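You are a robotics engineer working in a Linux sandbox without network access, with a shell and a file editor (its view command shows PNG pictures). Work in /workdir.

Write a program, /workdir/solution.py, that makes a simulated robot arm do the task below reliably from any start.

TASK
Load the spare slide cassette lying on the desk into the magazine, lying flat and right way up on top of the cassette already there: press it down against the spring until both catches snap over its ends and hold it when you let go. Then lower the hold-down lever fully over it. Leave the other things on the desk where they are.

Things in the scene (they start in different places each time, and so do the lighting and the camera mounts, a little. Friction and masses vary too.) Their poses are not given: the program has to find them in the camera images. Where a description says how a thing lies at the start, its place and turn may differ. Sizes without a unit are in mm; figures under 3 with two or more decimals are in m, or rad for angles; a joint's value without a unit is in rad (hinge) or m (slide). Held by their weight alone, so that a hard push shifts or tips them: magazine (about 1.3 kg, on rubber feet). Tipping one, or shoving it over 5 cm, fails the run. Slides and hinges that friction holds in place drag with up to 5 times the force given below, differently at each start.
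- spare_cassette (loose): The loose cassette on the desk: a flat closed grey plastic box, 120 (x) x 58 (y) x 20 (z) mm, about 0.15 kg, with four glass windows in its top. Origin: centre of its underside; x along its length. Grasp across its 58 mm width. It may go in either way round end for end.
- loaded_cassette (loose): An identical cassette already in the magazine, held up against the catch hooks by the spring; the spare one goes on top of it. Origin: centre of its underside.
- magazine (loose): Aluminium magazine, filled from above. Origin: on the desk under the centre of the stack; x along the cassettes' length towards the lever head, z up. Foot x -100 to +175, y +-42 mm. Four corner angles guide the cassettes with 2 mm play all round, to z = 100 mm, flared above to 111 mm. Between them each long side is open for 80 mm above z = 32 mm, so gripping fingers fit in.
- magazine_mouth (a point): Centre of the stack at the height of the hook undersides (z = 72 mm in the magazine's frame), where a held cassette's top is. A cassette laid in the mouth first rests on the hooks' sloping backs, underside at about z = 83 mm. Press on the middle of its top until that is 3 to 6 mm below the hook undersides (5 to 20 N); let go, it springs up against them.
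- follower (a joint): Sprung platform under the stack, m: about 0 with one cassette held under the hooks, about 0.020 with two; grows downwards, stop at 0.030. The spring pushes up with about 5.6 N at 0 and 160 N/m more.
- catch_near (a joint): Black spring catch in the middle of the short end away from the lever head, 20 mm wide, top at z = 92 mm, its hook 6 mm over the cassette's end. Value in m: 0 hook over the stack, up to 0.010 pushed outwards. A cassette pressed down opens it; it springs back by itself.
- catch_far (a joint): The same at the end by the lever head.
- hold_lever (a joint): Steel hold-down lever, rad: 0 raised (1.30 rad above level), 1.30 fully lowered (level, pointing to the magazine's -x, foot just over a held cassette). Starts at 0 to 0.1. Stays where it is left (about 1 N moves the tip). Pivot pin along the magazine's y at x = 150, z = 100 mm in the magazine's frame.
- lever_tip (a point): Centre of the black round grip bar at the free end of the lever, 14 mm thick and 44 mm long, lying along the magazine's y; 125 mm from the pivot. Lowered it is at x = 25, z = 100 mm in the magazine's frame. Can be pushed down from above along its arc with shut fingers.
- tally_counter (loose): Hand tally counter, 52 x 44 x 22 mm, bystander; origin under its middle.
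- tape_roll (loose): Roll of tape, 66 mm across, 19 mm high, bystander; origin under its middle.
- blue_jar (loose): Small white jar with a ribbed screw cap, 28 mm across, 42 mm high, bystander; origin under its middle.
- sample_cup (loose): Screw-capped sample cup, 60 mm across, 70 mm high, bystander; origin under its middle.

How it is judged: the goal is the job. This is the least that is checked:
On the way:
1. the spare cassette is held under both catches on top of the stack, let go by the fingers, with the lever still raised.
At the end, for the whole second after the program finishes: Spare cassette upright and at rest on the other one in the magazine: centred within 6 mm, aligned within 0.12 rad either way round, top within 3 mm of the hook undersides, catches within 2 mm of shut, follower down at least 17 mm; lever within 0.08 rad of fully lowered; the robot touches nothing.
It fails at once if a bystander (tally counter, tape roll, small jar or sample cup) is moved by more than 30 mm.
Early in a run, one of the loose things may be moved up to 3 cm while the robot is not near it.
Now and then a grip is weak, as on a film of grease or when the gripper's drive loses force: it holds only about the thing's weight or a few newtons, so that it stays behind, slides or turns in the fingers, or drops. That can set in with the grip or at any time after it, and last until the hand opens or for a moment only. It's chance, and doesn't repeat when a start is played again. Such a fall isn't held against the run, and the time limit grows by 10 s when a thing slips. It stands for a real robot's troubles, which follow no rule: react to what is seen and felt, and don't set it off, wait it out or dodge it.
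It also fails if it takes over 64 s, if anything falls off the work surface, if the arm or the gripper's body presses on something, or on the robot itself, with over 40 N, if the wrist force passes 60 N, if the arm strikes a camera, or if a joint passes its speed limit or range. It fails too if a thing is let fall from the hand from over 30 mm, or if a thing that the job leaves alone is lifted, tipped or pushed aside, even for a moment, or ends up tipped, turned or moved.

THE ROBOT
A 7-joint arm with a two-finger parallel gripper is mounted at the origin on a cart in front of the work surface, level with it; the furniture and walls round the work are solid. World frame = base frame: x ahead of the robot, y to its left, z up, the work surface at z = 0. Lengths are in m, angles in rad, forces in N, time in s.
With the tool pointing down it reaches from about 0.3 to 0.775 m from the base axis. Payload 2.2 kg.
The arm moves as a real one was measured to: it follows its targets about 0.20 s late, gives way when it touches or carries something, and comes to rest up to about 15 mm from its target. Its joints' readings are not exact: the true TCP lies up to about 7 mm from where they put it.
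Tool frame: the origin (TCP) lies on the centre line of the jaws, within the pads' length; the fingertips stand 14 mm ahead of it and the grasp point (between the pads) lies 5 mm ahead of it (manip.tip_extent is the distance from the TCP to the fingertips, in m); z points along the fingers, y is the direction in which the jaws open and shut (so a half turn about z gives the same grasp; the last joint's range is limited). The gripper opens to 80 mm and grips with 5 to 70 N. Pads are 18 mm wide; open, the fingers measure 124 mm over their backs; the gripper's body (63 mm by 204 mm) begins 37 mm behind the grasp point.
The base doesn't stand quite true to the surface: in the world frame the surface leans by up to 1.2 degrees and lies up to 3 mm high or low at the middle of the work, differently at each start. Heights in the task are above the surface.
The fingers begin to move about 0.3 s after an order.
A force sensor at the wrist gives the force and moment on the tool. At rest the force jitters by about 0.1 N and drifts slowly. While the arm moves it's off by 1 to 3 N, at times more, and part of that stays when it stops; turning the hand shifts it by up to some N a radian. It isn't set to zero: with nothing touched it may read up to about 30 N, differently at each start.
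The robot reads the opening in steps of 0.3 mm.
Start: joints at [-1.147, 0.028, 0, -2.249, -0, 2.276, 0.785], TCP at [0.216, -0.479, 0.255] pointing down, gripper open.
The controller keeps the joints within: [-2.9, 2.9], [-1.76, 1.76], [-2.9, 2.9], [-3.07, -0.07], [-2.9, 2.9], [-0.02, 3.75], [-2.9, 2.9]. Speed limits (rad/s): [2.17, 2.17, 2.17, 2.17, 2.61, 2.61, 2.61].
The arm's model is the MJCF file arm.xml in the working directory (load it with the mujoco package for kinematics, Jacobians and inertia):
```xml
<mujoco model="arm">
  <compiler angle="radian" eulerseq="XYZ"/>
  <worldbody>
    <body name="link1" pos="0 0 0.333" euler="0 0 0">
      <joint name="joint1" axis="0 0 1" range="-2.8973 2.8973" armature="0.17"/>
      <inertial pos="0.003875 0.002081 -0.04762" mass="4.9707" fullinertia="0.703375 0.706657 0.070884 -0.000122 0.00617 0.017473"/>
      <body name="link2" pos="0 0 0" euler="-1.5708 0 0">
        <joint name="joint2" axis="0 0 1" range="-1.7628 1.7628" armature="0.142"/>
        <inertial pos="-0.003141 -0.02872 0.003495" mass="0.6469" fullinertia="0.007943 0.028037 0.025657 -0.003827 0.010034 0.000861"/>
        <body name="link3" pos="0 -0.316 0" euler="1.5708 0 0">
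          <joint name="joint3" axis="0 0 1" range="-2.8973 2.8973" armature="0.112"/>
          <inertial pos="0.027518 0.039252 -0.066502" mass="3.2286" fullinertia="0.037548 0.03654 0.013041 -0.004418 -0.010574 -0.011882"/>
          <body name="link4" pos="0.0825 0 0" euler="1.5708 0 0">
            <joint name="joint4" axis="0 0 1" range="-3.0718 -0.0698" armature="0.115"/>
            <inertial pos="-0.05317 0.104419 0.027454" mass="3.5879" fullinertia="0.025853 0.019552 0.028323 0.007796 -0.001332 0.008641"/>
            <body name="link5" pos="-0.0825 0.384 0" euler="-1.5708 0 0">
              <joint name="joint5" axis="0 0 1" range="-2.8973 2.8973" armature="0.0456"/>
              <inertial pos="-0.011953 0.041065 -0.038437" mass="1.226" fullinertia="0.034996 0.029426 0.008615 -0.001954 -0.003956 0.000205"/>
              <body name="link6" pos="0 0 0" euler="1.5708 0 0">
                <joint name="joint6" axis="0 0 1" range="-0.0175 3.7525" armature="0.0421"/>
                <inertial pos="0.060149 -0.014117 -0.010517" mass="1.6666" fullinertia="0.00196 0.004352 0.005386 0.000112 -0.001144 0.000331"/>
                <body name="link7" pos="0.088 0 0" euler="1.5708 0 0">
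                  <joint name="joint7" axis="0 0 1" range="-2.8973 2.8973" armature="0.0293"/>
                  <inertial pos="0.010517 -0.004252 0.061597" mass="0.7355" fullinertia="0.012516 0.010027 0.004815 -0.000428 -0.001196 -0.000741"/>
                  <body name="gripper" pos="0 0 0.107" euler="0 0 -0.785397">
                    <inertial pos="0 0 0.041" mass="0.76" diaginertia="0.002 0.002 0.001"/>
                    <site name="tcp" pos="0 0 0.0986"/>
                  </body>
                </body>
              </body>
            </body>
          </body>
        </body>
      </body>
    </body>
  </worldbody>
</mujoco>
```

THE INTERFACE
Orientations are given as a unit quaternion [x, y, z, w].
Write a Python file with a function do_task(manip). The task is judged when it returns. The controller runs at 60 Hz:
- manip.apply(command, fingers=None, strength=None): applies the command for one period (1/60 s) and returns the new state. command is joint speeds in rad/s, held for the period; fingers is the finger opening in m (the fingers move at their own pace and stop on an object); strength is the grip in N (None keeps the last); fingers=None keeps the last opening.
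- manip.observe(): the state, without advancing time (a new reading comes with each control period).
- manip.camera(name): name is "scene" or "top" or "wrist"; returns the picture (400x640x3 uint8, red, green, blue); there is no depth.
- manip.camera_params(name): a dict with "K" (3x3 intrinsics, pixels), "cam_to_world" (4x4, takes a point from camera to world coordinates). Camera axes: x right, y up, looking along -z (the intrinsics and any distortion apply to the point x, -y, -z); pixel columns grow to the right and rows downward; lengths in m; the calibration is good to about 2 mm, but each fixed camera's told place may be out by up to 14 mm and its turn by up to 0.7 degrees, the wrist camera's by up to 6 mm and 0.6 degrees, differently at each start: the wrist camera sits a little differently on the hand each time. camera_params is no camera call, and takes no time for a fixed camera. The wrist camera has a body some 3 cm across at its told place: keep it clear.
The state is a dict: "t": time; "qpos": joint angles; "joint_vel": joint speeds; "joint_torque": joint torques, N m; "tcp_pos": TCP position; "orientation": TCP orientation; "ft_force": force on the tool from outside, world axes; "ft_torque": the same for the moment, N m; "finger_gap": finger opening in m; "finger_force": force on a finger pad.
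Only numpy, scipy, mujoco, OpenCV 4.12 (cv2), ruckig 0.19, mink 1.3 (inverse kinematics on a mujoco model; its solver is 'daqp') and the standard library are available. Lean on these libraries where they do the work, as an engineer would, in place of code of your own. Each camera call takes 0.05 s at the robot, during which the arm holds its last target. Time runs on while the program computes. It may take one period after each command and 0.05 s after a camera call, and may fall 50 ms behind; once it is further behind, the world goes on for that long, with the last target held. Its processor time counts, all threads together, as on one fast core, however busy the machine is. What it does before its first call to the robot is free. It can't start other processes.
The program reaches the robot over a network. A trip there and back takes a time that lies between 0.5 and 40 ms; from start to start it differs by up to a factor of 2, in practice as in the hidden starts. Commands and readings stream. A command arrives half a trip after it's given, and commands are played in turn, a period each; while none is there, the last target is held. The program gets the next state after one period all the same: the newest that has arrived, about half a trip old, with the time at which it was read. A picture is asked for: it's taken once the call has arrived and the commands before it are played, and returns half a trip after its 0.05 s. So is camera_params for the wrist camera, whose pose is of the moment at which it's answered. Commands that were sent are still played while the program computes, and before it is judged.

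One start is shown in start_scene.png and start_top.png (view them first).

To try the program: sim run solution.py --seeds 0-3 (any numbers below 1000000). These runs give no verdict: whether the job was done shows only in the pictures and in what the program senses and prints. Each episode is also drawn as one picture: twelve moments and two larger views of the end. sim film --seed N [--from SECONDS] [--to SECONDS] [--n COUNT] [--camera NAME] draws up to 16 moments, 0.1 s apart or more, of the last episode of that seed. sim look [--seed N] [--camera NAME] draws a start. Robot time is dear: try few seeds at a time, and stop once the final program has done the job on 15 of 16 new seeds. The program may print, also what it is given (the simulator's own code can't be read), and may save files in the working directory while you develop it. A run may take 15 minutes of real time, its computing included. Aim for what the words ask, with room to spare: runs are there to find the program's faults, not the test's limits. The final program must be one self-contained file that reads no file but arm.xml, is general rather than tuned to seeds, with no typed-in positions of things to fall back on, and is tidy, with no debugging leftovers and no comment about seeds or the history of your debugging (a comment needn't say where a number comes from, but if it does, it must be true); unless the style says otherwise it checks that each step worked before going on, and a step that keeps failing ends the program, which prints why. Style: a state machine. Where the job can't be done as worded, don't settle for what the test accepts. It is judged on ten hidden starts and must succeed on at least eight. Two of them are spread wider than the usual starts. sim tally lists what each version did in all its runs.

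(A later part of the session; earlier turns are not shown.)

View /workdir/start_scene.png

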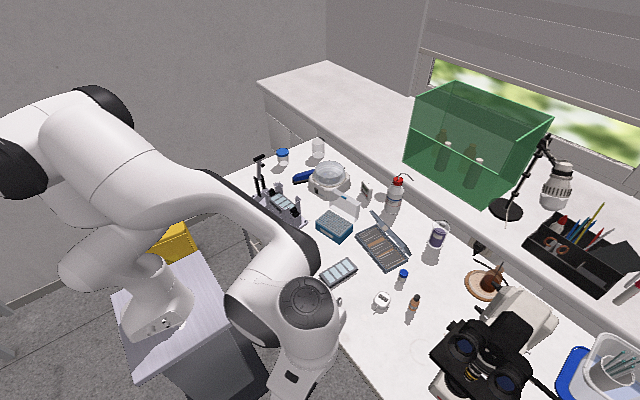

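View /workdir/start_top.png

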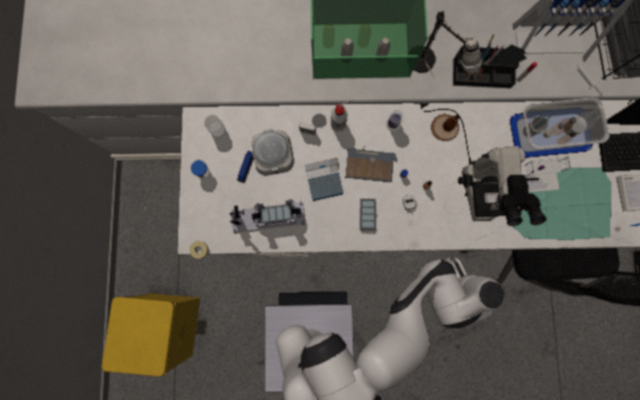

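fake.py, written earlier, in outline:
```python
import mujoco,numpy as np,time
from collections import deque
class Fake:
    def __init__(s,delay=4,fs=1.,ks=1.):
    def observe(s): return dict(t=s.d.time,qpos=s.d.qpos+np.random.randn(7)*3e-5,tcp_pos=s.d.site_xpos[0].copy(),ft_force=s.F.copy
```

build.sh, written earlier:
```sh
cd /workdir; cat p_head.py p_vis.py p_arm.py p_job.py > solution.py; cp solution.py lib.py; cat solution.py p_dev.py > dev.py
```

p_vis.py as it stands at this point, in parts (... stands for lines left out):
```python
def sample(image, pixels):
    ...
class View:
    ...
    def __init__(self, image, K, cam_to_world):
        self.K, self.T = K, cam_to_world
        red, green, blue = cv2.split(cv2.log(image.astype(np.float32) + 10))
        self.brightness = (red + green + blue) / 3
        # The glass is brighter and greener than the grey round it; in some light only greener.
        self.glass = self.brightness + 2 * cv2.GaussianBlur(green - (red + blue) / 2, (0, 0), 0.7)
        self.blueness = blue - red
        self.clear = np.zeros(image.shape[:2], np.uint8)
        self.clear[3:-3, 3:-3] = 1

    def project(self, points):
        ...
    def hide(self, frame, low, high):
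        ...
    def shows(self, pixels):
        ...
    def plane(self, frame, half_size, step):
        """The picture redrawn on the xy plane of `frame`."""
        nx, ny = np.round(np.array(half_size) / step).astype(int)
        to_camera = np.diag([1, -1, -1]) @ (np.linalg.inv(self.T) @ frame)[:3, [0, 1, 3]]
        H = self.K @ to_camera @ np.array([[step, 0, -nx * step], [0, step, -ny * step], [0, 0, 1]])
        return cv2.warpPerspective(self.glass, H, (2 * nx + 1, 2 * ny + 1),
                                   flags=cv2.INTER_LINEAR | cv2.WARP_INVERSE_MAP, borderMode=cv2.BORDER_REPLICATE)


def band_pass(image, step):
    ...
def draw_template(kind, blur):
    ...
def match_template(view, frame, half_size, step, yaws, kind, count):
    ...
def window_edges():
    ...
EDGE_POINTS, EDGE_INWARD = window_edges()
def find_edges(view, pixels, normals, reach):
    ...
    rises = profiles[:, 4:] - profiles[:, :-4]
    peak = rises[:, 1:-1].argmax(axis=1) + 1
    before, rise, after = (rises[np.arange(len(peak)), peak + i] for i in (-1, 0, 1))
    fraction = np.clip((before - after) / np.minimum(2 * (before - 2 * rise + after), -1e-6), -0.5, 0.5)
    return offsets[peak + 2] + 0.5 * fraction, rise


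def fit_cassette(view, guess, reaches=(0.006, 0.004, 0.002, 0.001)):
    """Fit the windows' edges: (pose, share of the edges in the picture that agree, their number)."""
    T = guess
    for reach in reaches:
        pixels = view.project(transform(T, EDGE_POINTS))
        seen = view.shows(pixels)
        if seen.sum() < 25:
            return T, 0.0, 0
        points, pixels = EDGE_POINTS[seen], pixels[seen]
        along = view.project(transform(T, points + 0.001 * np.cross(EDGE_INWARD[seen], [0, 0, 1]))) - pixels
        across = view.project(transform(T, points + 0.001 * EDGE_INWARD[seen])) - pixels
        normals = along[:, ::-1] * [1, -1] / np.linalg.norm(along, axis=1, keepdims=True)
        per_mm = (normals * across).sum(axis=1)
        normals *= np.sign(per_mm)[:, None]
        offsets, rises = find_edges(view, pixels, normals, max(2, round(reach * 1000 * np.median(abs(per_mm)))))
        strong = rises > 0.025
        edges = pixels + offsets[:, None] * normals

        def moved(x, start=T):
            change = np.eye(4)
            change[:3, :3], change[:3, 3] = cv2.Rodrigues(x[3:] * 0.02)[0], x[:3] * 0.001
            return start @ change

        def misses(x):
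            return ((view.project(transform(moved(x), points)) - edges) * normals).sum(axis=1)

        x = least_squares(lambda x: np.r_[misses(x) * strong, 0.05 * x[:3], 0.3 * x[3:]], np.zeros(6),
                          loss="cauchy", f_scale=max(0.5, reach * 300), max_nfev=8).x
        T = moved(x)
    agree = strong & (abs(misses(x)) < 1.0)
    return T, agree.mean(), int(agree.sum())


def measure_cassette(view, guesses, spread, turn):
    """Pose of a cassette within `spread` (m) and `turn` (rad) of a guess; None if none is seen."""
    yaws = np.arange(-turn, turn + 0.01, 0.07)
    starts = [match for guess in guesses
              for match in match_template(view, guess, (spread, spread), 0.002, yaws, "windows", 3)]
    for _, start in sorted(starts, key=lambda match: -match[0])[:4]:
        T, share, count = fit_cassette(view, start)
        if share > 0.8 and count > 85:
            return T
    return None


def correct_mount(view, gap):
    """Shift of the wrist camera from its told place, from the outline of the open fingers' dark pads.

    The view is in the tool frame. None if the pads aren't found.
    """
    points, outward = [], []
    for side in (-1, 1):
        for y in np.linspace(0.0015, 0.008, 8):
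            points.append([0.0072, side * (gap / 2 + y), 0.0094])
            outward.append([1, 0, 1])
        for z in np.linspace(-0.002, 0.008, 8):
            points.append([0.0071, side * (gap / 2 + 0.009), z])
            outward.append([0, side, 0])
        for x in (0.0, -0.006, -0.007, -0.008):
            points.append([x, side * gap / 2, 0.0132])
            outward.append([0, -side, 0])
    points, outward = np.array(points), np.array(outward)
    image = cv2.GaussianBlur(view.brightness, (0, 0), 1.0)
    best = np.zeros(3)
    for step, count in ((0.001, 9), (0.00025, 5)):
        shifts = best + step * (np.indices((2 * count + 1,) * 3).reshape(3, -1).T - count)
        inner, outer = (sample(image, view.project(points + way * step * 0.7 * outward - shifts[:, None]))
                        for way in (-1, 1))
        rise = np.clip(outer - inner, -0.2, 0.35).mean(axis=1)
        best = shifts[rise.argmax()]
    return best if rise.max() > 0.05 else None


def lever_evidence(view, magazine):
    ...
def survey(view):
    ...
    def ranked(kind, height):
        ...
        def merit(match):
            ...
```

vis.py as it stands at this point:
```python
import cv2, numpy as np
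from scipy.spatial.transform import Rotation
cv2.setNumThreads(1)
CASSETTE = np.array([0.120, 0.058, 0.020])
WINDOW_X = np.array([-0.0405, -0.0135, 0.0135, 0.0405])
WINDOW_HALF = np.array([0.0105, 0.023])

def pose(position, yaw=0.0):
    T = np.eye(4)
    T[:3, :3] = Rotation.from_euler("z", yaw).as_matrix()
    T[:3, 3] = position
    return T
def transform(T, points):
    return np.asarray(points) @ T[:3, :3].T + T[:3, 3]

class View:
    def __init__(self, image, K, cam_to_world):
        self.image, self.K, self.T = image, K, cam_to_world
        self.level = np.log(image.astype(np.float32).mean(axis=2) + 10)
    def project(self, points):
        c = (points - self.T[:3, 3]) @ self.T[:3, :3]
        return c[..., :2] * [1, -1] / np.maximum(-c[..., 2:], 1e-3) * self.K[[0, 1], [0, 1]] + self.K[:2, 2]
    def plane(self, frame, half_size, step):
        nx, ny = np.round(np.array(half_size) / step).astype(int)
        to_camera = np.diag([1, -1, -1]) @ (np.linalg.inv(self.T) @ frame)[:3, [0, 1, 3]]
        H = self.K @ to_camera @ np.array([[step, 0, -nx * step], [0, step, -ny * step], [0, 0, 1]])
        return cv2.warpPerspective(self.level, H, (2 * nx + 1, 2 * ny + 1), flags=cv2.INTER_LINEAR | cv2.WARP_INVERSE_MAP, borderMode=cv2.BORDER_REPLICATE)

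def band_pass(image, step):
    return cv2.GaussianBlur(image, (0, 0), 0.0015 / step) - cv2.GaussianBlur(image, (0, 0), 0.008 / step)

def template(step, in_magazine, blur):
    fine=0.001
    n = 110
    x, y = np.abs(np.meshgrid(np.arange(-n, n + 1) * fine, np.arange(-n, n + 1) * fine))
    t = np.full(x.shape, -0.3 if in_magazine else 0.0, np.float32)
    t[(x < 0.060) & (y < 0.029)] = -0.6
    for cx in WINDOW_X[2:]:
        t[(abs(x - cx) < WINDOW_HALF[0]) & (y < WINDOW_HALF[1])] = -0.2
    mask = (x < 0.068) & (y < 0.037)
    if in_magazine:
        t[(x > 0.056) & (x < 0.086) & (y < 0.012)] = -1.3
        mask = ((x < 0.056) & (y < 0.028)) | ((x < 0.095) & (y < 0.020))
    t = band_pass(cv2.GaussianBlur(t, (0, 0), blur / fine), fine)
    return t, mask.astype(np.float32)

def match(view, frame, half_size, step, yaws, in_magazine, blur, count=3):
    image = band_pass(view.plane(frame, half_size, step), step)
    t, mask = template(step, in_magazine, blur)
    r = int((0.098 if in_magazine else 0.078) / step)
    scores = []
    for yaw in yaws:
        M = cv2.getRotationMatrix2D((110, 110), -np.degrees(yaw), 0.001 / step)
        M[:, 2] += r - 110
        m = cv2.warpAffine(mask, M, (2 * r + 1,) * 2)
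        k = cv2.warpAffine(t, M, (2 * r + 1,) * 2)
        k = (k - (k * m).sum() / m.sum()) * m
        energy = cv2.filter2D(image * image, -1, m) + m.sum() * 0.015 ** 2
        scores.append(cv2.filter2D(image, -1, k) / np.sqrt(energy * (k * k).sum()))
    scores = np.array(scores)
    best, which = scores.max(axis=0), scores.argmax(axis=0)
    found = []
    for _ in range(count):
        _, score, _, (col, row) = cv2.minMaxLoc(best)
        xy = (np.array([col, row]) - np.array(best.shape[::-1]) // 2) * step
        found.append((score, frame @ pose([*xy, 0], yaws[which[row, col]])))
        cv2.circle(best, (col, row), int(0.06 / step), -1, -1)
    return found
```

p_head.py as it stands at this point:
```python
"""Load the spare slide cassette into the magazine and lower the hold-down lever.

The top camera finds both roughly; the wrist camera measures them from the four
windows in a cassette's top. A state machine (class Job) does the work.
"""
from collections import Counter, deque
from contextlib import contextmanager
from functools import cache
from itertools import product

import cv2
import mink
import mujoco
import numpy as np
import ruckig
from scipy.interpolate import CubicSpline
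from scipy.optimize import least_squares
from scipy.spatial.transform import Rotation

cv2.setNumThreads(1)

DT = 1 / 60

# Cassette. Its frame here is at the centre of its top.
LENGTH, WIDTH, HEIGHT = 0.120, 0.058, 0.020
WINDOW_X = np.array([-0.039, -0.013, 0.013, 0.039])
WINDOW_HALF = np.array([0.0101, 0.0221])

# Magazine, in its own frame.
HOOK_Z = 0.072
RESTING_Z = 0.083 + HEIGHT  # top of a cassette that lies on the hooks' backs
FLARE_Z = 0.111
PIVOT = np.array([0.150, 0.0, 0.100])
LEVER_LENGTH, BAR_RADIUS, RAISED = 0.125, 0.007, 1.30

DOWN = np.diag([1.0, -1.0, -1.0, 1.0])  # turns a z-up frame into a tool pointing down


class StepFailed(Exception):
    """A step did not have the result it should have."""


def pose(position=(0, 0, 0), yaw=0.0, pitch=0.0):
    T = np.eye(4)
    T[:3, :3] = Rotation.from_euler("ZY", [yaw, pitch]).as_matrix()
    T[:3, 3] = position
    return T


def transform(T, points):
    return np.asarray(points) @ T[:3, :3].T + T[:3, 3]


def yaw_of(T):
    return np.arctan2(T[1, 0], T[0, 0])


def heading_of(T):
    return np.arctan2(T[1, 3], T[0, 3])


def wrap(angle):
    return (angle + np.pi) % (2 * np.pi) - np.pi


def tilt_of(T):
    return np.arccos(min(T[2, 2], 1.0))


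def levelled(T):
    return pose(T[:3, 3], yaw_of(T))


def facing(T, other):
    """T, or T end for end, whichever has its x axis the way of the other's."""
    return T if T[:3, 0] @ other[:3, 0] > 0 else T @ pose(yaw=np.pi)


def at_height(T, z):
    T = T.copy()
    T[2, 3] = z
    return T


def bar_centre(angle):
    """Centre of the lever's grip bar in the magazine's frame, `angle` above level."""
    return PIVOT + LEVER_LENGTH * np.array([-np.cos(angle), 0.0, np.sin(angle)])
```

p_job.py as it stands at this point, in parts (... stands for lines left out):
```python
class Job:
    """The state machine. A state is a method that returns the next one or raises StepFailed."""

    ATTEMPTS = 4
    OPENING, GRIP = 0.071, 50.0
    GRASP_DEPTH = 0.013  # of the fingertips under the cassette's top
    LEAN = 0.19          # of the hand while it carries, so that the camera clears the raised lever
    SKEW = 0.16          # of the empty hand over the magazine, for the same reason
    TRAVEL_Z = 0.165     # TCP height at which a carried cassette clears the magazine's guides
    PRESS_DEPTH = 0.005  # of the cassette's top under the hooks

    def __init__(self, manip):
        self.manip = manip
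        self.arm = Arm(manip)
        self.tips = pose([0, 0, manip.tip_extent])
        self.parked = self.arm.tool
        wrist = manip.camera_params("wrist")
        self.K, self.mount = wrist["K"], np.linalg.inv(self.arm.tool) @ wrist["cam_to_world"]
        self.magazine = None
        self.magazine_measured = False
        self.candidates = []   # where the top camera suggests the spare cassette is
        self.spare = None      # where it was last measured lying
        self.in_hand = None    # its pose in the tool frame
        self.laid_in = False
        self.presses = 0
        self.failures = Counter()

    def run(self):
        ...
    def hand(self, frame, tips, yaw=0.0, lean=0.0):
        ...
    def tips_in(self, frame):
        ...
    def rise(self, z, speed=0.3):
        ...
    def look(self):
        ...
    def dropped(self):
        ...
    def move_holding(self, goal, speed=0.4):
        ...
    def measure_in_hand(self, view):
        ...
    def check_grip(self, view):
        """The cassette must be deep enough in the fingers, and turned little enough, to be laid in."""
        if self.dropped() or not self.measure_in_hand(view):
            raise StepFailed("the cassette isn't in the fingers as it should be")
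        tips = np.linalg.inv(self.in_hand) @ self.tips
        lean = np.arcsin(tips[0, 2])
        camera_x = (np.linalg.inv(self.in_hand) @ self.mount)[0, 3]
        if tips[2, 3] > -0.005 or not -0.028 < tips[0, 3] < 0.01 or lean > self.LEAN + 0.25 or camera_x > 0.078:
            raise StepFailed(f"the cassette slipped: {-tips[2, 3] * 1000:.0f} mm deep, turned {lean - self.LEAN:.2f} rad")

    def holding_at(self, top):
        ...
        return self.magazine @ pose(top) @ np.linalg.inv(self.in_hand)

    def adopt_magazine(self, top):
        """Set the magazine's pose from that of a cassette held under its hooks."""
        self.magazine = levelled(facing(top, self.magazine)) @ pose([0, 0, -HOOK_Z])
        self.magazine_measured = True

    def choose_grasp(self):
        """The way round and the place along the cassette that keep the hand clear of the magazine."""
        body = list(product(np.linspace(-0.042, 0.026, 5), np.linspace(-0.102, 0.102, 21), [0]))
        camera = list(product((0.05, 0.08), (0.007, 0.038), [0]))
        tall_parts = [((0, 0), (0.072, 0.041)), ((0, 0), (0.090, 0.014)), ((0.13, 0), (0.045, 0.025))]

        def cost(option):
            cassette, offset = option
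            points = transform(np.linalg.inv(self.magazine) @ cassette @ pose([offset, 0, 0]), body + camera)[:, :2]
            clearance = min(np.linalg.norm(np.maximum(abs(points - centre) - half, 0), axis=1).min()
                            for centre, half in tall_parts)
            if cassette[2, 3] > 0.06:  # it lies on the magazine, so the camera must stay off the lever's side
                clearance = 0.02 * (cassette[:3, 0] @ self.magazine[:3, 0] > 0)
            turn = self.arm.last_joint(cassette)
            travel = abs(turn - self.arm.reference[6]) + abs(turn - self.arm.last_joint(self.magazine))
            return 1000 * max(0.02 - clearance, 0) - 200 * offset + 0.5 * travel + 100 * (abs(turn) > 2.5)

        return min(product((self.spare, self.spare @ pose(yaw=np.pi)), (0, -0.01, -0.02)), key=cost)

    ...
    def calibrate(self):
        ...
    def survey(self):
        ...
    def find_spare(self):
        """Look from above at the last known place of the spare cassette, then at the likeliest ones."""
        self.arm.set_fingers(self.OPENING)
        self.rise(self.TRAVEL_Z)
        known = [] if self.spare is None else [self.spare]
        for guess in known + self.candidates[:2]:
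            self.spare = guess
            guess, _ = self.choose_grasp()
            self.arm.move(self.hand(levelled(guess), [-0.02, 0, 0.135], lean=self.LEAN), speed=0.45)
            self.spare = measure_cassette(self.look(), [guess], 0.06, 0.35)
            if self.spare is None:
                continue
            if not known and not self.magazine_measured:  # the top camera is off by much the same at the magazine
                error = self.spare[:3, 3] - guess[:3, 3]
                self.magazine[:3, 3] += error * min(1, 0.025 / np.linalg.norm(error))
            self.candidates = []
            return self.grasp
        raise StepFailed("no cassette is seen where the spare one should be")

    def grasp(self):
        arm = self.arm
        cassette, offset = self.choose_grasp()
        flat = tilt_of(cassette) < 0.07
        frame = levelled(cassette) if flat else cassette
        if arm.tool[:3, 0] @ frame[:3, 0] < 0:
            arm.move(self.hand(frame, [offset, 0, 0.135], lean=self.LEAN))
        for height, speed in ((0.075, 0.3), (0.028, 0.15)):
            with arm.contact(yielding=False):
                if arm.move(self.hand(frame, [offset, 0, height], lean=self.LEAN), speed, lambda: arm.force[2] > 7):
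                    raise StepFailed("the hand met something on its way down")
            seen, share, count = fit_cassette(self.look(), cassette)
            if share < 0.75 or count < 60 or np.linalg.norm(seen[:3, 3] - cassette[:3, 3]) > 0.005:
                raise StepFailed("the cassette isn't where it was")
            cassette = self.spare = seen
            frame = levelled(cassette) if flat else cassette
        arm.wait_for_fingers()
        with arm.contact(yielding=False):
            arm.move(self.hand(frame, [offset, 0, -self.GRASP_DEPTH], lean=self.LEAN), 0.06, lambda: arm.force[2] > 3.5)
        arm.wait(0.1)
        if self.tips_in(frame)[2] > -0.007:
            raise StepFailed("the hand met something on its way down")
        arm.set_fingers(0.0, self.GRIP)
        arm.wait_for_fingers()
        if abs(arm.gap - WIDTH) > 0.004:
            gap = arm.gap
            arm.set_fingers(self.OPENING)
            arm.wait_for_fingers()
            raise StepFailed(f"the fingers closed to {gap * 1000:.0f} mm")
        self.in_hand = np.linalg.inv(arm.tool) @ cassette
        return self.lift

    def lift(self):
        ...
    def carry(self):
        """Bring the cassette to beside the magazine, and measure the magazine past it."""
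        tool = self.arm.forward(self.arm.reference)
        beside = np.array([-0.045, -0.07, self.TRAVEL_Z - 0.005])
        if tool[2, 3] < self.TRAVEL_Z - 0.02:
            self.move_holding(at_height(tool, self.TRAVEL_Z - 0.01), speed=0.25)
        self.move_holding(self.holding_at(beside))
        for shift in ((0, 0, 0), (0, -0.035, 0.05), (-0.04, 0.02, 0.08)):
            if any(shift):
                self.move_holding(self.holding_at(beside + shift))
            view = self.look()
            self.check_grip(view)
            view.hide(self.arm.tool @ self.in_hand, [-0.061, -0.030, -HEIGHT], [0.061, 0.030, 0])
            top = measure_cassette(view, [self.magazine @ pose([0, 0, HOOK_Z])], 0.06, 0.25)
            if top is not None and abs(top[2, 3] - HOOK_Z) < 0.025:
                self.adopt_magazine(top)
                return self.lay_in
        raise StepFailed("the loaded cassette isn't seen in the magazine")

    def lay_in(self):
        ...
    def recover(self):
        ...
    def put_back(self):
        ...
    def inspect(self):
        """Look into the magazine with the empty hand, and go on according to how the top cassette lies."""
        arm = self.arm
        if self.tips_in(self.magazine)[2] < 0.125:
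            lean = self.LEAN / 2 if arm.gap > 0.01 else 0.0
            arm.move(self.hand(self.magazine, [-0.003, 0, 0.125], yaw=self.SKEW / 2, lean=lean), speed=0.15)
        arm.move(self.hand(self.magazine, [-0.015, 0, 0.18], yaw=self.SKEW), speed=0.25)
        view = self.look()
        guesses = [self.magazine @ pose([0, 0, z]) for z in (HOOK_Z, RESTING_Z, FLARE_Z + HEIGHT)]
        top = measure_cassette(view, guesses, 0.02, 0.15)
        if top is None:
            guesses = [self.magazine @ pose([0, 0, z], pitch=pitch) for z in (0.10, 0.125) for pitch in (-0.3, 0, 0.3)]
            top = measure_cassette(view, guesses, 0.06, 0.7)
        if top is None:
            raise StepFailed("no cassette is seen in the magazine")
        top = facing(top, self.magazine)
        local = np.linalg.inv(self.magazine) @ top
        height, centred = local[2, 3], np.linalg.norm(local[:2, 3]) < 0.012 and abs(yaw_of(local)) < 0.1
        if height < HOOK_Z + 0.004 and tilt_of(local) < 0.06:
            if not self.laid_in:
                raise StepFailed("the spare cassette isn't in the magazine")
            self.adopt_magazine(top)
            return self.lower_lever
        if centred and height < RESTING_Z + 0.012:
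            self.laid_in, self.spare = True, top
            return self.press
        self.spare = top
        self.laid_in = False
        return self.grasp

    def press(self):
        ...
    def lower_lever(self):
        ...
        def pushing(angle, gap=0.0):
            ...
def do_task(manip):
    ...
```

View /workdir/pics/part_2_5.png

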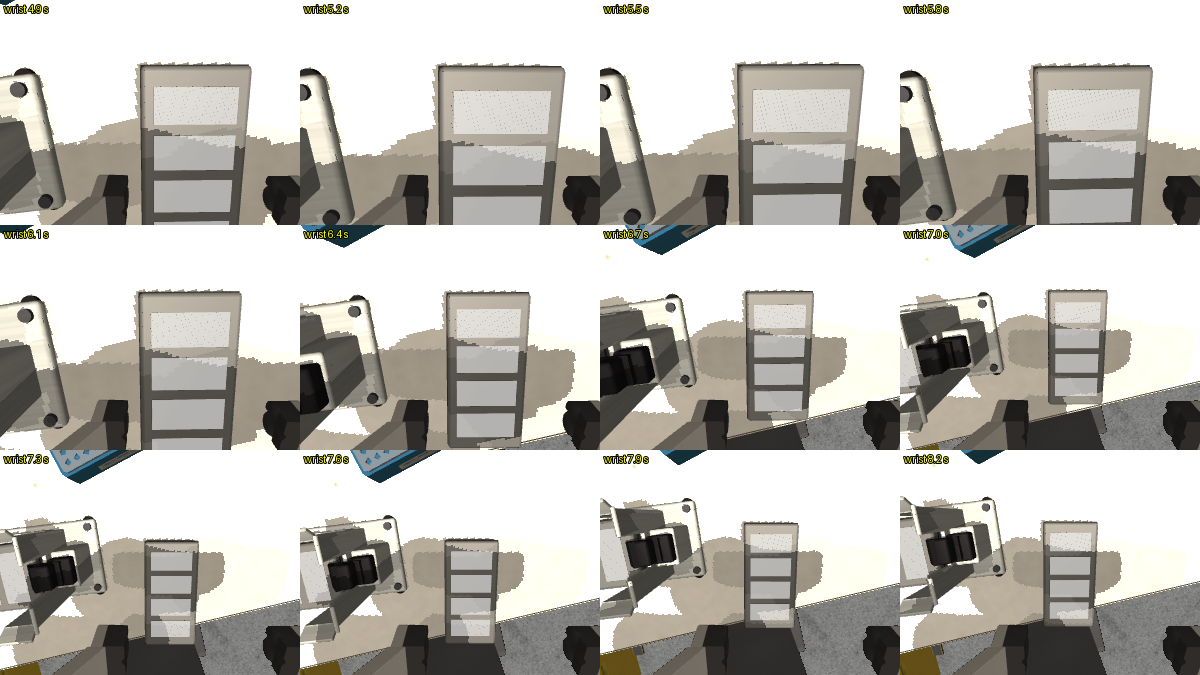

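```bash
cd /workdir; python - <<'E'
import pickle,glob;from lib import *
np.set_printoptions(precision=1,suppress=True,linewidth=200)
D=pickle.load(open(glob.glob('data/run_1_*')[0],'rb'));sh=D['shots'][2:]
# plane sweep over the box top between two hover pictures
A,B=[View(sh[i][2],D['K'],sh[i][3]@sh[i][4]) for i in (0,5)]
def back(v,uv,z):
    r=v.T[:3,:3]@np.array([(uv[0]-v.K[0,2])/v.K[0,0],-(uv[1]-v.K[1,2])/v.K[0,0],-1]);return v.T[:3,3]+r*(z-v.T[2,3])/r[2]
B=View(sh[1][2],D['K'],sh[1][3]@sh[1][4])
for z in np.arange(.03,.075,.003):
    c=back(A,(190,190),z);a,b=A.plane(pose(c),(.03,.03),.0005),B.plane(pose(c),(.03,.03),.0005);print(round(z*1e3-4.6),np.corrcoef(a.ravel(),b.ravel())[0,1].round(2),end='; ')
print([back(A,uv,.054)*1e3 for uv in ((130,62),(266,160),(153,327),(22,248))])
o=[]
for r,i in (('1_',2),('0_',2),('3_',0),('4_',0),('2_',0),('1_',3)):
    D=pickle.load(open(glob.glob('data/run_%s*'%r)[0],'rb'));im=D['shots'][2+i][2]
    L=np.log(cv2.GaussianBlur(im,(0,0),1.5).astype('f4')+10);c=np.dstack([L[...,2]-L[...,0],L[...,1]-(L[...,0]+L[...,2])/2]);c-=np.median(c,(0,1));d=np.linalg.norm(c,axis=2)
    x=im[...,::-1].copy();x[d>.2]=(0,255,255);x[d>.3]=(0,0,255);o.append(x)
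cv2.imwrite('m.png',np.vstack([np.hstack(o[:3]),np.hstack(o[3:])]))
E
```

View /workdir/m.png

```text
25 0.36; 28 0.24; 31 0.11; 34 0.08; 37 0.14; 40 0.21; 43 0.29; 46 0.38; 49 0.43; 52 0.38; 55 0.22; 58 0.14; 61 0.16; 64 0.17; 67 0.18; [array([ 639.2, -119.3,   54. ]), array([ 562.5, -135.3,   54. ]), array([537.6, -28. ,  54. ]), array([613.8, -10. ,  54. ])]
```

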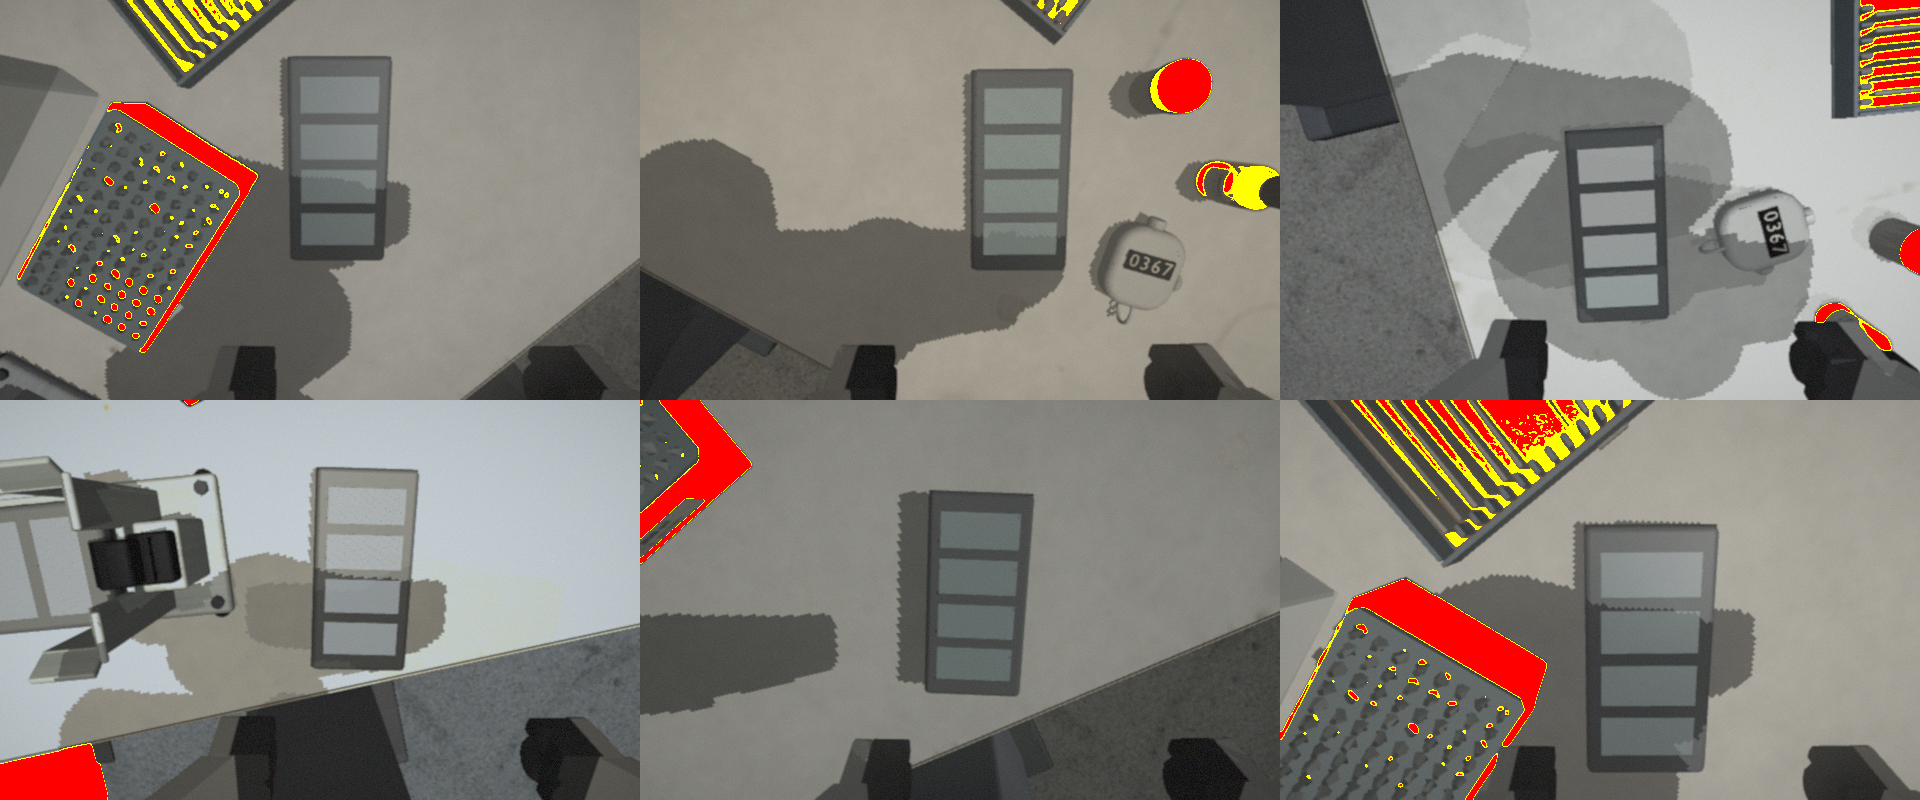

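```bash
cd /workdir; python - <<'E'
import pickle,glob;from lib import *
cp=pickle.load(open('data/probe.pkl','rb'))[1][0][2];res=pickle.load(open('data/tops.pkl','rb'));rng=np.random.default_rng(0)
def sd(P,c,h):
    d=abs(P-c)-h;return np.linalg.norm(np.maximum(d,0),axis=1)+np.minimum(d.max(1),0)
def rect(x0,x1,y0,y1): return np.array(list(product(np.linspace(x0,x1,9),np.linspace(y0,y1,21),[0])))
R=[]
for s,(M,S) in res.items():
    v=View(cv2.imread(f'data/top_{s}.png')[...,::-1],cp['K'],cp['cam_to_world']);v.glass=v.blueness-np.median(v.blueness)
    p=v.plane(pose([.55,-.06,.045]),(.1,.12),.002)>.2;yy,xx=np.nonzero(p);B=pose([.55+(xx.mean()-50)*.002,-.06+(yy.mean()-60)*.002,0],np.radians(102))
    for k in range(20):
        a=rng.uniform(0,7);S2=pose(np.array([np.cos(a),np.sin(a),0])*rng.uniform(.02,.03)*(k>3))@S
        c=rect(-.06,.06,-.029,.029)
        if sd(transform(np.linalg.inv(B)@S2,c)[:,:2],0,[.057,.041]).min()<.012 or sd(transform(np.linalg.inv(M)@S2,c)[:,:2],[.0375,0],[.1375,.042]).min()<.012: continue
        o=[]
        for off in (0,-.012,-.024,-.045):
            best=-1
            for f in (0,np.pi):
                T=S2@pose(yaw=f)@pose([off,0,0]);a=sd(transform(np.linalg.inv(B)@T,rect(-.019,.011,-.055,.055))[:,:2],0,[.057,.041]).min()
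                P=transform(np.linalg.inv(M)@T,rect(-.036,.02,-.102,.102))[:,:2];b=min(sd(P,0,[.072,.041]).min(),sd(P,0,[.09,.016]).min());best=max(best,min(a,b))
            o.append(best)
        R.append(np.r_[np.maximum.accumulate(o),sd(transform(np.linalg.inv(B)@S2,rect(-.036,.02,-.102,.102))[:,:2],0,[.057,.041]).min()])
print(len(R),(np.array(R)<0).mean(0))
o=[]
for r,i in (('1_',2),('0_',2),('3_',0),('4_',0),('2_',0),('3_',3)):
    D=pickle.load(open(glob.glob('data/run_%s*'%r)[0],'rb'));im=D['shots'][2+i][2];v=View(im,D['K'],np.eye(4))
    d=cv2.morphologyEx(cv2.GaussianBlur(v.brightness,(0,0),1),cv2.MORPH_BLACKHAT,np.ones((21,21),'u1'))
    x=im[...,::-1].copy();x[d>.85]=(0,255,255);x[d>1.05]=(0,0,255);o.append(x)
cv2.imwrite('m.png',np.vstack([np.hstack(o[:3]),np.hstack(o[3:])]))
E
```

View /workdir/m.png

```text
1720 [0.01744186 0.0122093  0.00872093 0.00290698 0.09302326]
```

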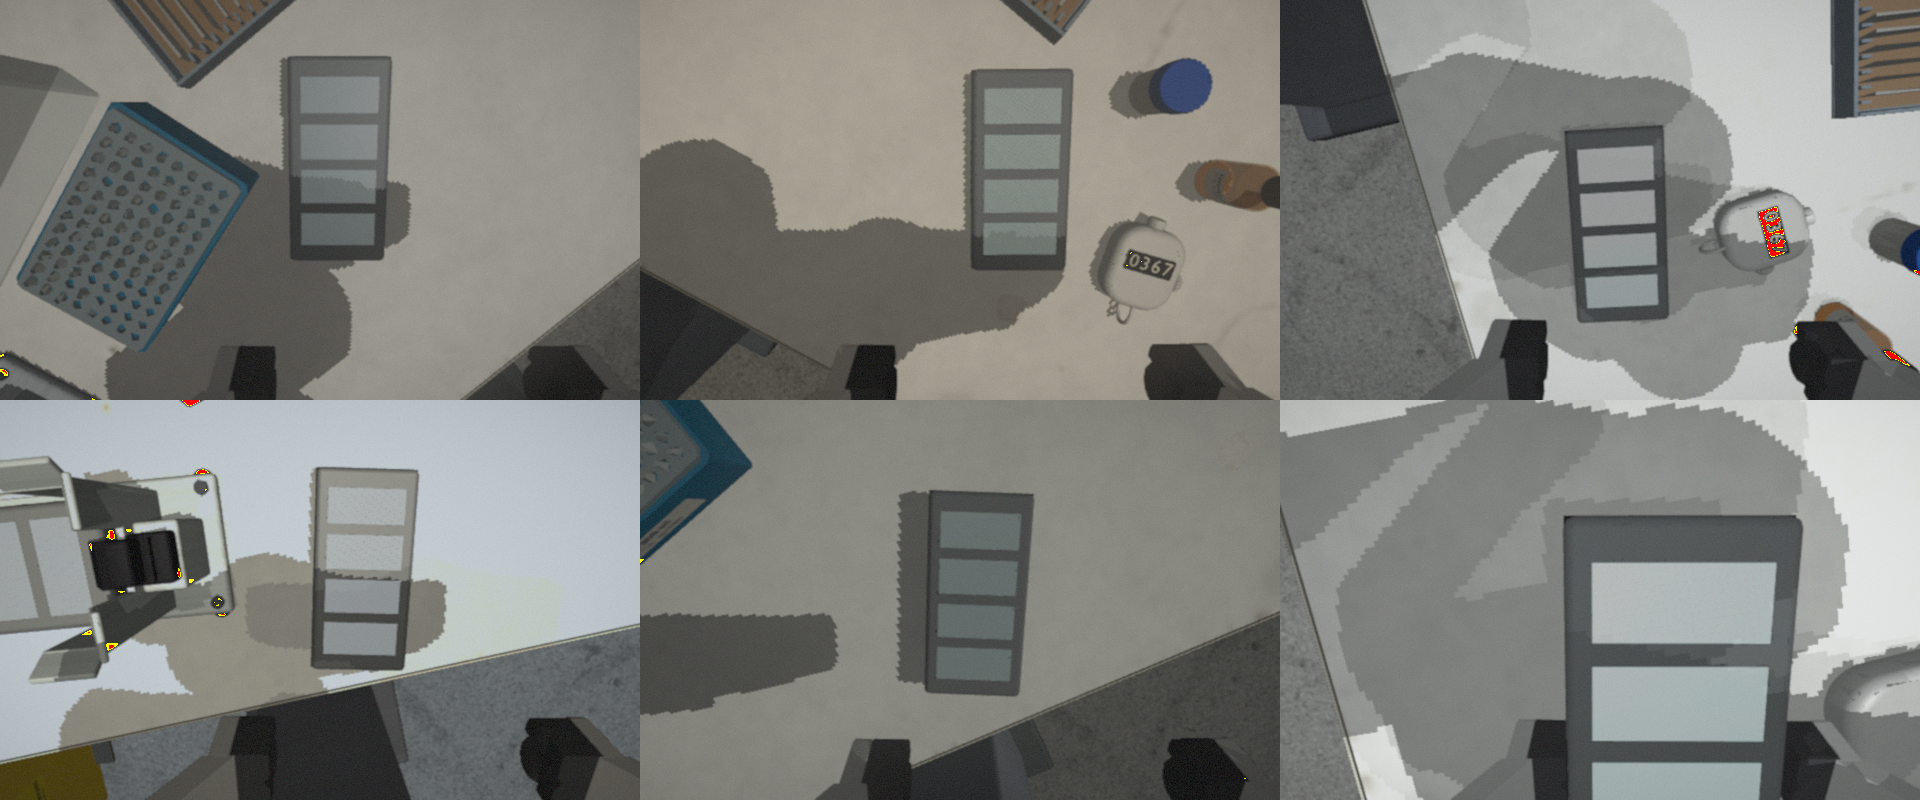

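```bash
cd /workdir; python - <<'E'
s=open('p_vis.py').read()
s=s.replace('''        # The glass is brighter''','''        self.blueness, self.greenness = blue - red, green - (red + blue) / 2
        # The glass is brighter''').replace("cv2.GaussianBlur(green - (red + blue) / 2,","cv2.GaussianBlur(self.greenness,").replace("        self.blueness = blue - red\n","")
s=s.replace('''    def plane(self, frame, half_size, step):
        """The picture redrawn on the xy plane of `frame`."""''','''    def plane(self, image, frame, half_size, step):
        """One of this view's images redrawn on the xy plane of `frame`."""''').replace("warpPerspective(self.glass,","warpPerspective(image,").replace("view.plane(frame,","view.plane(view.glass, frame,")
s=s.replace('def fit_cassette(view, guess, reaches=(0.006, 0.004, 0.002, 0.001)):','def fit_edges(view, guess, reaches):')
s=s.replace('''def measure_cassette(''','''def fit_cassette(view, guess):
    """As fit_edges, from a guess good to some millimetres, and never one window off."""
    fits = [fit_edges(view, guess, (0.006, 0.004, 0.002, 0.001))]
    pitch = WINDOW_X[1] - WINDOW_X[0]
    fits += [fit_edges(view, fits[0][0] @ pose([shift, 0, 0]), (0.001,)) for shift in (-pitch, pitch)]
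    return max(fits, key=lambda fit: fit[2] * (2 * fit[1] - 1))


def measure_cassette(''')
s=s.replace('''def correct_mount(''','''def coloured_things(view, cassette):
    """World points that the strongly coloured things round a cassette may take up; shadows don't count."""
    tints = [cv2.GaussianBlur(tint, (0, 0), 1.5) for tint in (view.blueness, view.greenness)]
    coloured = (np.hypot(*(tint - np.median(tint[::4, ::4]) for tint in tints)) > 0.3).astype(np.uint8) * view.clear
    points = []
    for z in (0.0, 0.03):  # their heights aren't known
        frame = levelled(cassette) @ pose([0, 0, z])
        xy = (np.argwhere(view.plane(coloured, frame, (0.12, 0.12), 0.002))[:, ::-1] - 60) * 0.002
        xy = xy[box_distance(xy, 0, (LENGTH / 2, WIDTH / 2)) > 0.003]
        points.append(transform(frame, np.c_[xy, np.zeros(len(xy))]))
    return np.vstack(points)


def correct_mount(''')
open('p_vis.py','w').write(s)
s=open('p_head.py').read()
s=s.replace('def bar_centre','''def box_distance(xy, centre, half_size):
    """Distance of each point from a rectangle, negative inside it."""
    beyond = np.abs(xy - centre) - half_size
    return np.linalg.norm(np.maximum(beyond, 0), axis=1) + np.minimum(beyond.max(axis=1), 0)


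def bar_centre''')
open('p_head.py','w').write(s)

s=open('p_job.py').read()
s=s.replace("ATTEMPTS = 4","ATTEMPTS = 5").replace("0.071, 50.0","0.066, 50.0")
s=s.replace("    GRASP_DEPTH = 0.013  # of the fingertips under the cassette's top\n","    GRASP_DEPTH = 0.013  # of the fingertips under the cassette's top\n    SHALLOW_DEPTH = 0.009  # the same when something stands under the gripper's body\n")
s=s.replace("        self.in_hand = None ","        self.neighbours = np.zeros((0, 3))  # points on the things round it\n        self.blocked = []      # fingertip frames of grasps that met something\n        self.in_hand = None ")
a=s.index("    def choose_grasp");b=s.index("    # States")
s=s[:a]+'''    def room_for(self, grasp):
        """Least room round the fingers and round the gripper's body, at a grasp frame on the cassette's top."""
        near = transform(np.linalg.inv(grasp), self.neighbours)[:, :2]
        fingers = box_distance(near, (-0.004, 0), (0.015, self.OPENING / 2 + 0.022)).min(initial=1)
        body = box_distance(near, (-0.008, 0), (0.032, 0.102)).min(initial=1)
        return fingers, body

    def room_to_magazine(self, grasp):
        """Least distance of the gripper's body and the camera from the magazine's tall parts."""
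        outline = [*product(np.linspace(-0.04, 0.024, 5), np.linspace(-0.102, 0.102, 21), [0]),
                   *product((0.05, 0.08), (0.007, 0.038), [0])]
        xy = transform(np.linalg.inv(self.magazine) @ grasp, outline)[:, :2]
        guides, catches, lever = ((0, 0), (0.072, 0.041)), ((0, 0), (0.090, 0.016)), ((0.13, 0), (0.045, 0.025))
        return min(box_distance(xy, *part).min() for part in (guides, catches, lever))

    def choose_grasp(self):
        """The cassette's pose the way round that it is best taken, and how far along it to take it."""
        def cost(option):
            cassette, offset = option
            grasp = cassette @ pose([offset, 0, 0])
            if cassette[2, 3] > 0.06:  # it lies on the magazine: keep the camera on the lever's side, as when carrying
                crowding = 0.1 * (cassette[:3, 0] @ self.magazine[:3, 0] < 0)
            else:
                crowding = max(0.015 - self.room_to_magazine(grasp), 0) + 3 * max(0.005 - self.room_for(grasp)[0], 0)
            tried = sum(max(0.04 - np.linalg.norm(T[:2, 3] - grasp[:2, 3]), 0) for T in self.blocked)
            turn = self.arm.last_joint(cassette)
            travel = abs(turn - self.arm.reference[6]) + abs(turn - self.arm.last_joint(self.magazine))
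            return crowding + tried - 0.15 * offset + 0.0004 * travel + (abs(turn) > 2.5)

        # Only offsets away from the camera: the other way would bring it too near the lever.
        return min(product((self.spare, self.spare @ pose(yaw=np.pi)), (0, -0.008, -0.016, -0.024)), key=cost)

'''+s[b:]
s=s.replace('''            self.spare = measure_cassette(self.look(), [guess], 0.06, 0.35)
            if self.spare is None:
                continue
''','''            view = self.look()
            self.spare = measure_cassette(view, [guess], 0.06, 0.35)
            if self.spare is None:
                continue
            self.neighbours = coloured_things(view, self.spare)
''')
a=s.index("        for height, speed in ((0.075");b=s.index("        arm.set_fingers(0.0, self.GRIP)")
s=s[:a]+'''        depth = self.GRASP_DEPTH if self.room_for(frame @ pose([offset, 0, 0]))[1] > 0.005 else self.SHALLOW_DEPTH

        def descend(height, speed, force, enough):
            with arm.contact(yielding=False):
                met = arm.move(self.hand(frame, [offset, 0, height], lean=self.LEAN), speed, lambda: arm.force[2] > force)
            if met and self.tips_in(frame)[2] > enough:
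                self.blocked.append(frame @ pose([offset, 0, 0]))
                raise StepFailed("the hand met something on its way down")

        for height, speed in ((0.075, 0.25), (0.028, 0.09)):
            descend(height, speed, 6.0, height)
            seen, share, count = fit_cassette(self.look(), cassette)
            if share < 0.8 or count < 60 or np.linalg.norm(seen[:3, 3] - cassette[:3, 3]) > 0.005:
                raise StepFailed("the cassette isn't where it was")
            cassette = self.spare = seen
            frame = levelled(cassette) if flat else cassette
        arm.wait_for_fingers()
        descend(-depth, 0.045, 3.5, -0.006)
        arm.wait(0.1)
'''+s[b:]
s=s.replace("tips[2, 3] > -0.005 or not -0.028 <","tips[2, 3] > -0.004 or not -0.028 <")
open('p_job.py','w').write(s)
E
sh build.sh; cat > t5.py <<'E'
import pickle,glob,time;from lib import *
np.set_printoptions(precision=1,suppress=True,linewidth=200)
from fake import Fake
for r,i,g in (('1_',2,(.5366,-.1794,138)),('1_',0,(.516,-.1745,138)),('4_',0,(.424,-.1,168)),('0_',2,(.528,-.351,30))):
    D=pickle.load(open(glob.glob('data/run_%s*'%r)[0],'rb'));s=D['shots'][2+i];v=View(s[2],D['K'],s[3]@s[4])
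    j=Job.__new__(Job);j.arm=Arm(Fake());j.magazine=D['log'][200][4];j.blocked=[]
    t=time.time();j.spare=measure_cassette(v,[pose([g[0],g[1],.02],np.radians(g[2]))],.06,.35);j.neighbours=coloured_things(v,j.spare);c,o=j.choose_grasp();print(time.time()-t,np.degrees(yaw_of(c)),o)
    for f in (0,np.pi):
        for o in (0,-.012,-.024): G=j.spare@pose(yaw=f)@pose([o,0,0]);print('  ',np.degrees(yaw_of(G)).round(),o,np.array([*j.room_for(G),j.room_to_magazine(G)])*1e3)
E
python t5.py; sim run dev.py --seeds 14,65
```

```text
0.07331275939941406 136.75500301653642 -0.024
   137.0 0 [ -9.4 -32.  165.7]
   137.0 -0.012 [ -1.4 -28.4 175.6]
   137.0 -0.024 [  6.7 -22.1 185.4]
   -43.0 0 [-11.1 -32.  152.6]
   -43.0 -0.012 [ -7.1 -32.  142.7]
   -43.0 -0.024 [ -2.6 -32.  133. ]
0.06023740768432617 -43.342093310876756 -0.008
   137.0 0 [  3.2 -32.  156.5]
   137.0 -0.012 [  3.2 -31.6 166.3]
   137.0 -0.024 [  3.2 -24.4 176.2]
   -43.0 0 [  3.5 -31.6 143.8]
   -43.0 -0.012 [  9.  -26.  134.7]
   -43.0 -0.024 [ 15.1 -22.  126.2]
0.06304144859313965 -13.161921911212298 -0.024
   167.0 0 [71.8 41.7 -9.2]
   167.0 -0.012 [ 61.6  29.7 -12.6]
   167.0 -0.024 [ 52.2  17.7 -13.1]
   -13.0 0 [78.9 57.7 -9.2]
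   -13.0 -0.012 [ 89.8  69.7 -10.9]
   -13.0 -0.024 [100.9  81.7   0.9]
0.06092047691345215 32.572510940121376 0
   33.0 0 [ 28.1 -14.4 316. ]
   33.0 -0.012 [ 32.6 -14.4 321.4]
   33.0 -0.024 [ 33.6  -7.  327.1]
   -147.0 0 [ 20.9 -14.4 309.4]
   -147.0 -0.012 [ 11.8 -17.  304.9]
   -147.0 -0.024 [  6.6 -29.  300.7]
seed 14: ran (42.62 s, 0.59 s of it while the program computed)
  peaks (forces smoothed over 0.04 s; joint_speed as a share of its limit): {'wrist_N': 12.03, 'joint_speed': 0.63}
  printed:
        2.4 find_spare  F[1.9 2.4 1.7]  spare [ 515.9 -174.4   24.6]
        3.4 grasp       F[1.2 1.3 1.8]  spare [ 515.9 -174.4   24.6]
    3.4 s, grasp: the cassette isn't where it was
        4.8 find_spare  F[1.2 1.  1.9]  spare [ 536.7 -179.5   25.2]
        8.7 grasp       F[1.4 2.3 1.8]  spare [ 536.7 -179.5   25.2]
    8.7 s, grasp: the cassette isn't where it was
        9.9 find_spare  F[0.9 0.8 2. ]  spare [ 536.3 -186.8   24.5]
       14.0 grasp       F[1.2 0.8 2. ]  spare [ 537.4 -184.4   24.5]
       14.8 lift        F[1.2 0.7 3.6] tips [-16.9  -0.   -8.7] lean 0.219
       17.6 carry       F[1.6 2.5 2.3] tips [-16.9  -0.1  -8.8] lean 0.217 mag [540.2 158.9   1.7] 103.6
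       21.1 lay_in      F[ 4.1  2.5 12.9] tips [-16.9  -0.1  -8.9] lean 0.217 minz 110.6
    21.1 s, lay_in: the cassette caught on the guides, 17 mm too high
       21.4 recover     F[0.7 0.4 1. ] 
       22.6 carry       F[1.7 1.4 1. ] tips [-16.9  -0.1  -8.8] lean 0.217 mag [540.2 158.6   1.6] 103.6
       26.1 lay_in      F[3.8 2.9 9.9] tips [-16.9  -0.1  -8.9] lean 0.217 minz 104.1
    26.1 s, lay_in: the cassette caught on the guides, 13 mm too high
       26.4 recover     F[0.5 0.2 1. ] 
       27.6 carry       F[2.3 1.4 0.9] tips [-16.9  -0.1  -8.8] lean 0.217 mag [540.2 158.7   1.7] 103.6
       31.2 lay_in      F[ 4.3  2.4 10.3] tips [-16.9  -0.1  -8.9] lean 0.217 minz 102.6
    31.2 s, lay_in: the cassette caught on the guides, 12 mm too high
       31.4 recover     F[0.5 0.4 1.2] 
       32.6 carry       F[2.  1.4 1.2] tips [-16.9  -0.1  -8.8] lean 0.217 mag [540.2 158.7   1.7] 103.6
       36.2 lay_in      F[ 3.7  2.4 13.2] tips [-16.9  -0.1  -8.9] lean 0.217 minz 109.3
    36.2 s, lay_in: the cassette caught on the guides, 17 mm too high
       36.4 recover     F[0.5 0.6 1. ] 
       37.6 carry       F[1.8 1.2 1.1] tips [-16.9  -0.1  -8.8] lean 0.217 mag [540.2 158.6   1.6] 103.6
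       41.2 lay_in      F[ 3.4  2.6 10.5] tips [-16.9  -0.1  -8.9] lean 0.217 minz 104.2
    41.2 s, lay_in: the cassette caught on the guides, 13 mm too high
    Giving up: lay_in failed 5 times.
    data/run_6_3481.pkl
seed 65: ran (32.88 s, 0.47 s of it while the program computed)
  peaks (forces smoothed over 0.04 s; joint_speed as a share of its limit): {'wrist_N': 15.54, 'joint_speed': 0.63}
  printed:
        2.5 find_spare  F[1.8 2.  1.5]  spare [ 527.3 -154.    23.2]
        9.5 grasp       F[4.6 3.  1.9]  spare [ 527.4 -157.1   22.9]
       10.5 lift        F[1.3 0.9 3. ] tips [-24.9  -0.2  -9.6] lean 0.206
       12.9 carry       F[1.4 2.6 2.4] tips [-24.8  -0.1  -9.6] lean 0.205 mag [430.8  92.5   1.2] 81.8
       16.6 lay_in      F[ 2.1  3.9 10.1] tips [-24.8  -0.1  -9.6] lean 0.205 minz 92.9
       18.6 inspect     F[1.  4.4 4.9]  mag [430.8  92.5   1.2] 81.8 spare [433.   94.9 105.6]
       22.4 press       F[1.8 1.5 6.3]  minz 67.9
       24.0 inspect     F[2.5 1.2 6.1]  mag [434.3  95.3   2.7] 81.7 spare [433.   94.9 105.6]
       31.5 lower_lever F[ 7.5  3.7 15.2]  minz 105.4
    Done after 31.5 s.
    data/run_5_3482.pkl
seed 14 drawn, picture: /workdir/pics/film_9_14.png
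seed 65 drawn, picture: /workdir/pics/film_9_65.png
2 run
```

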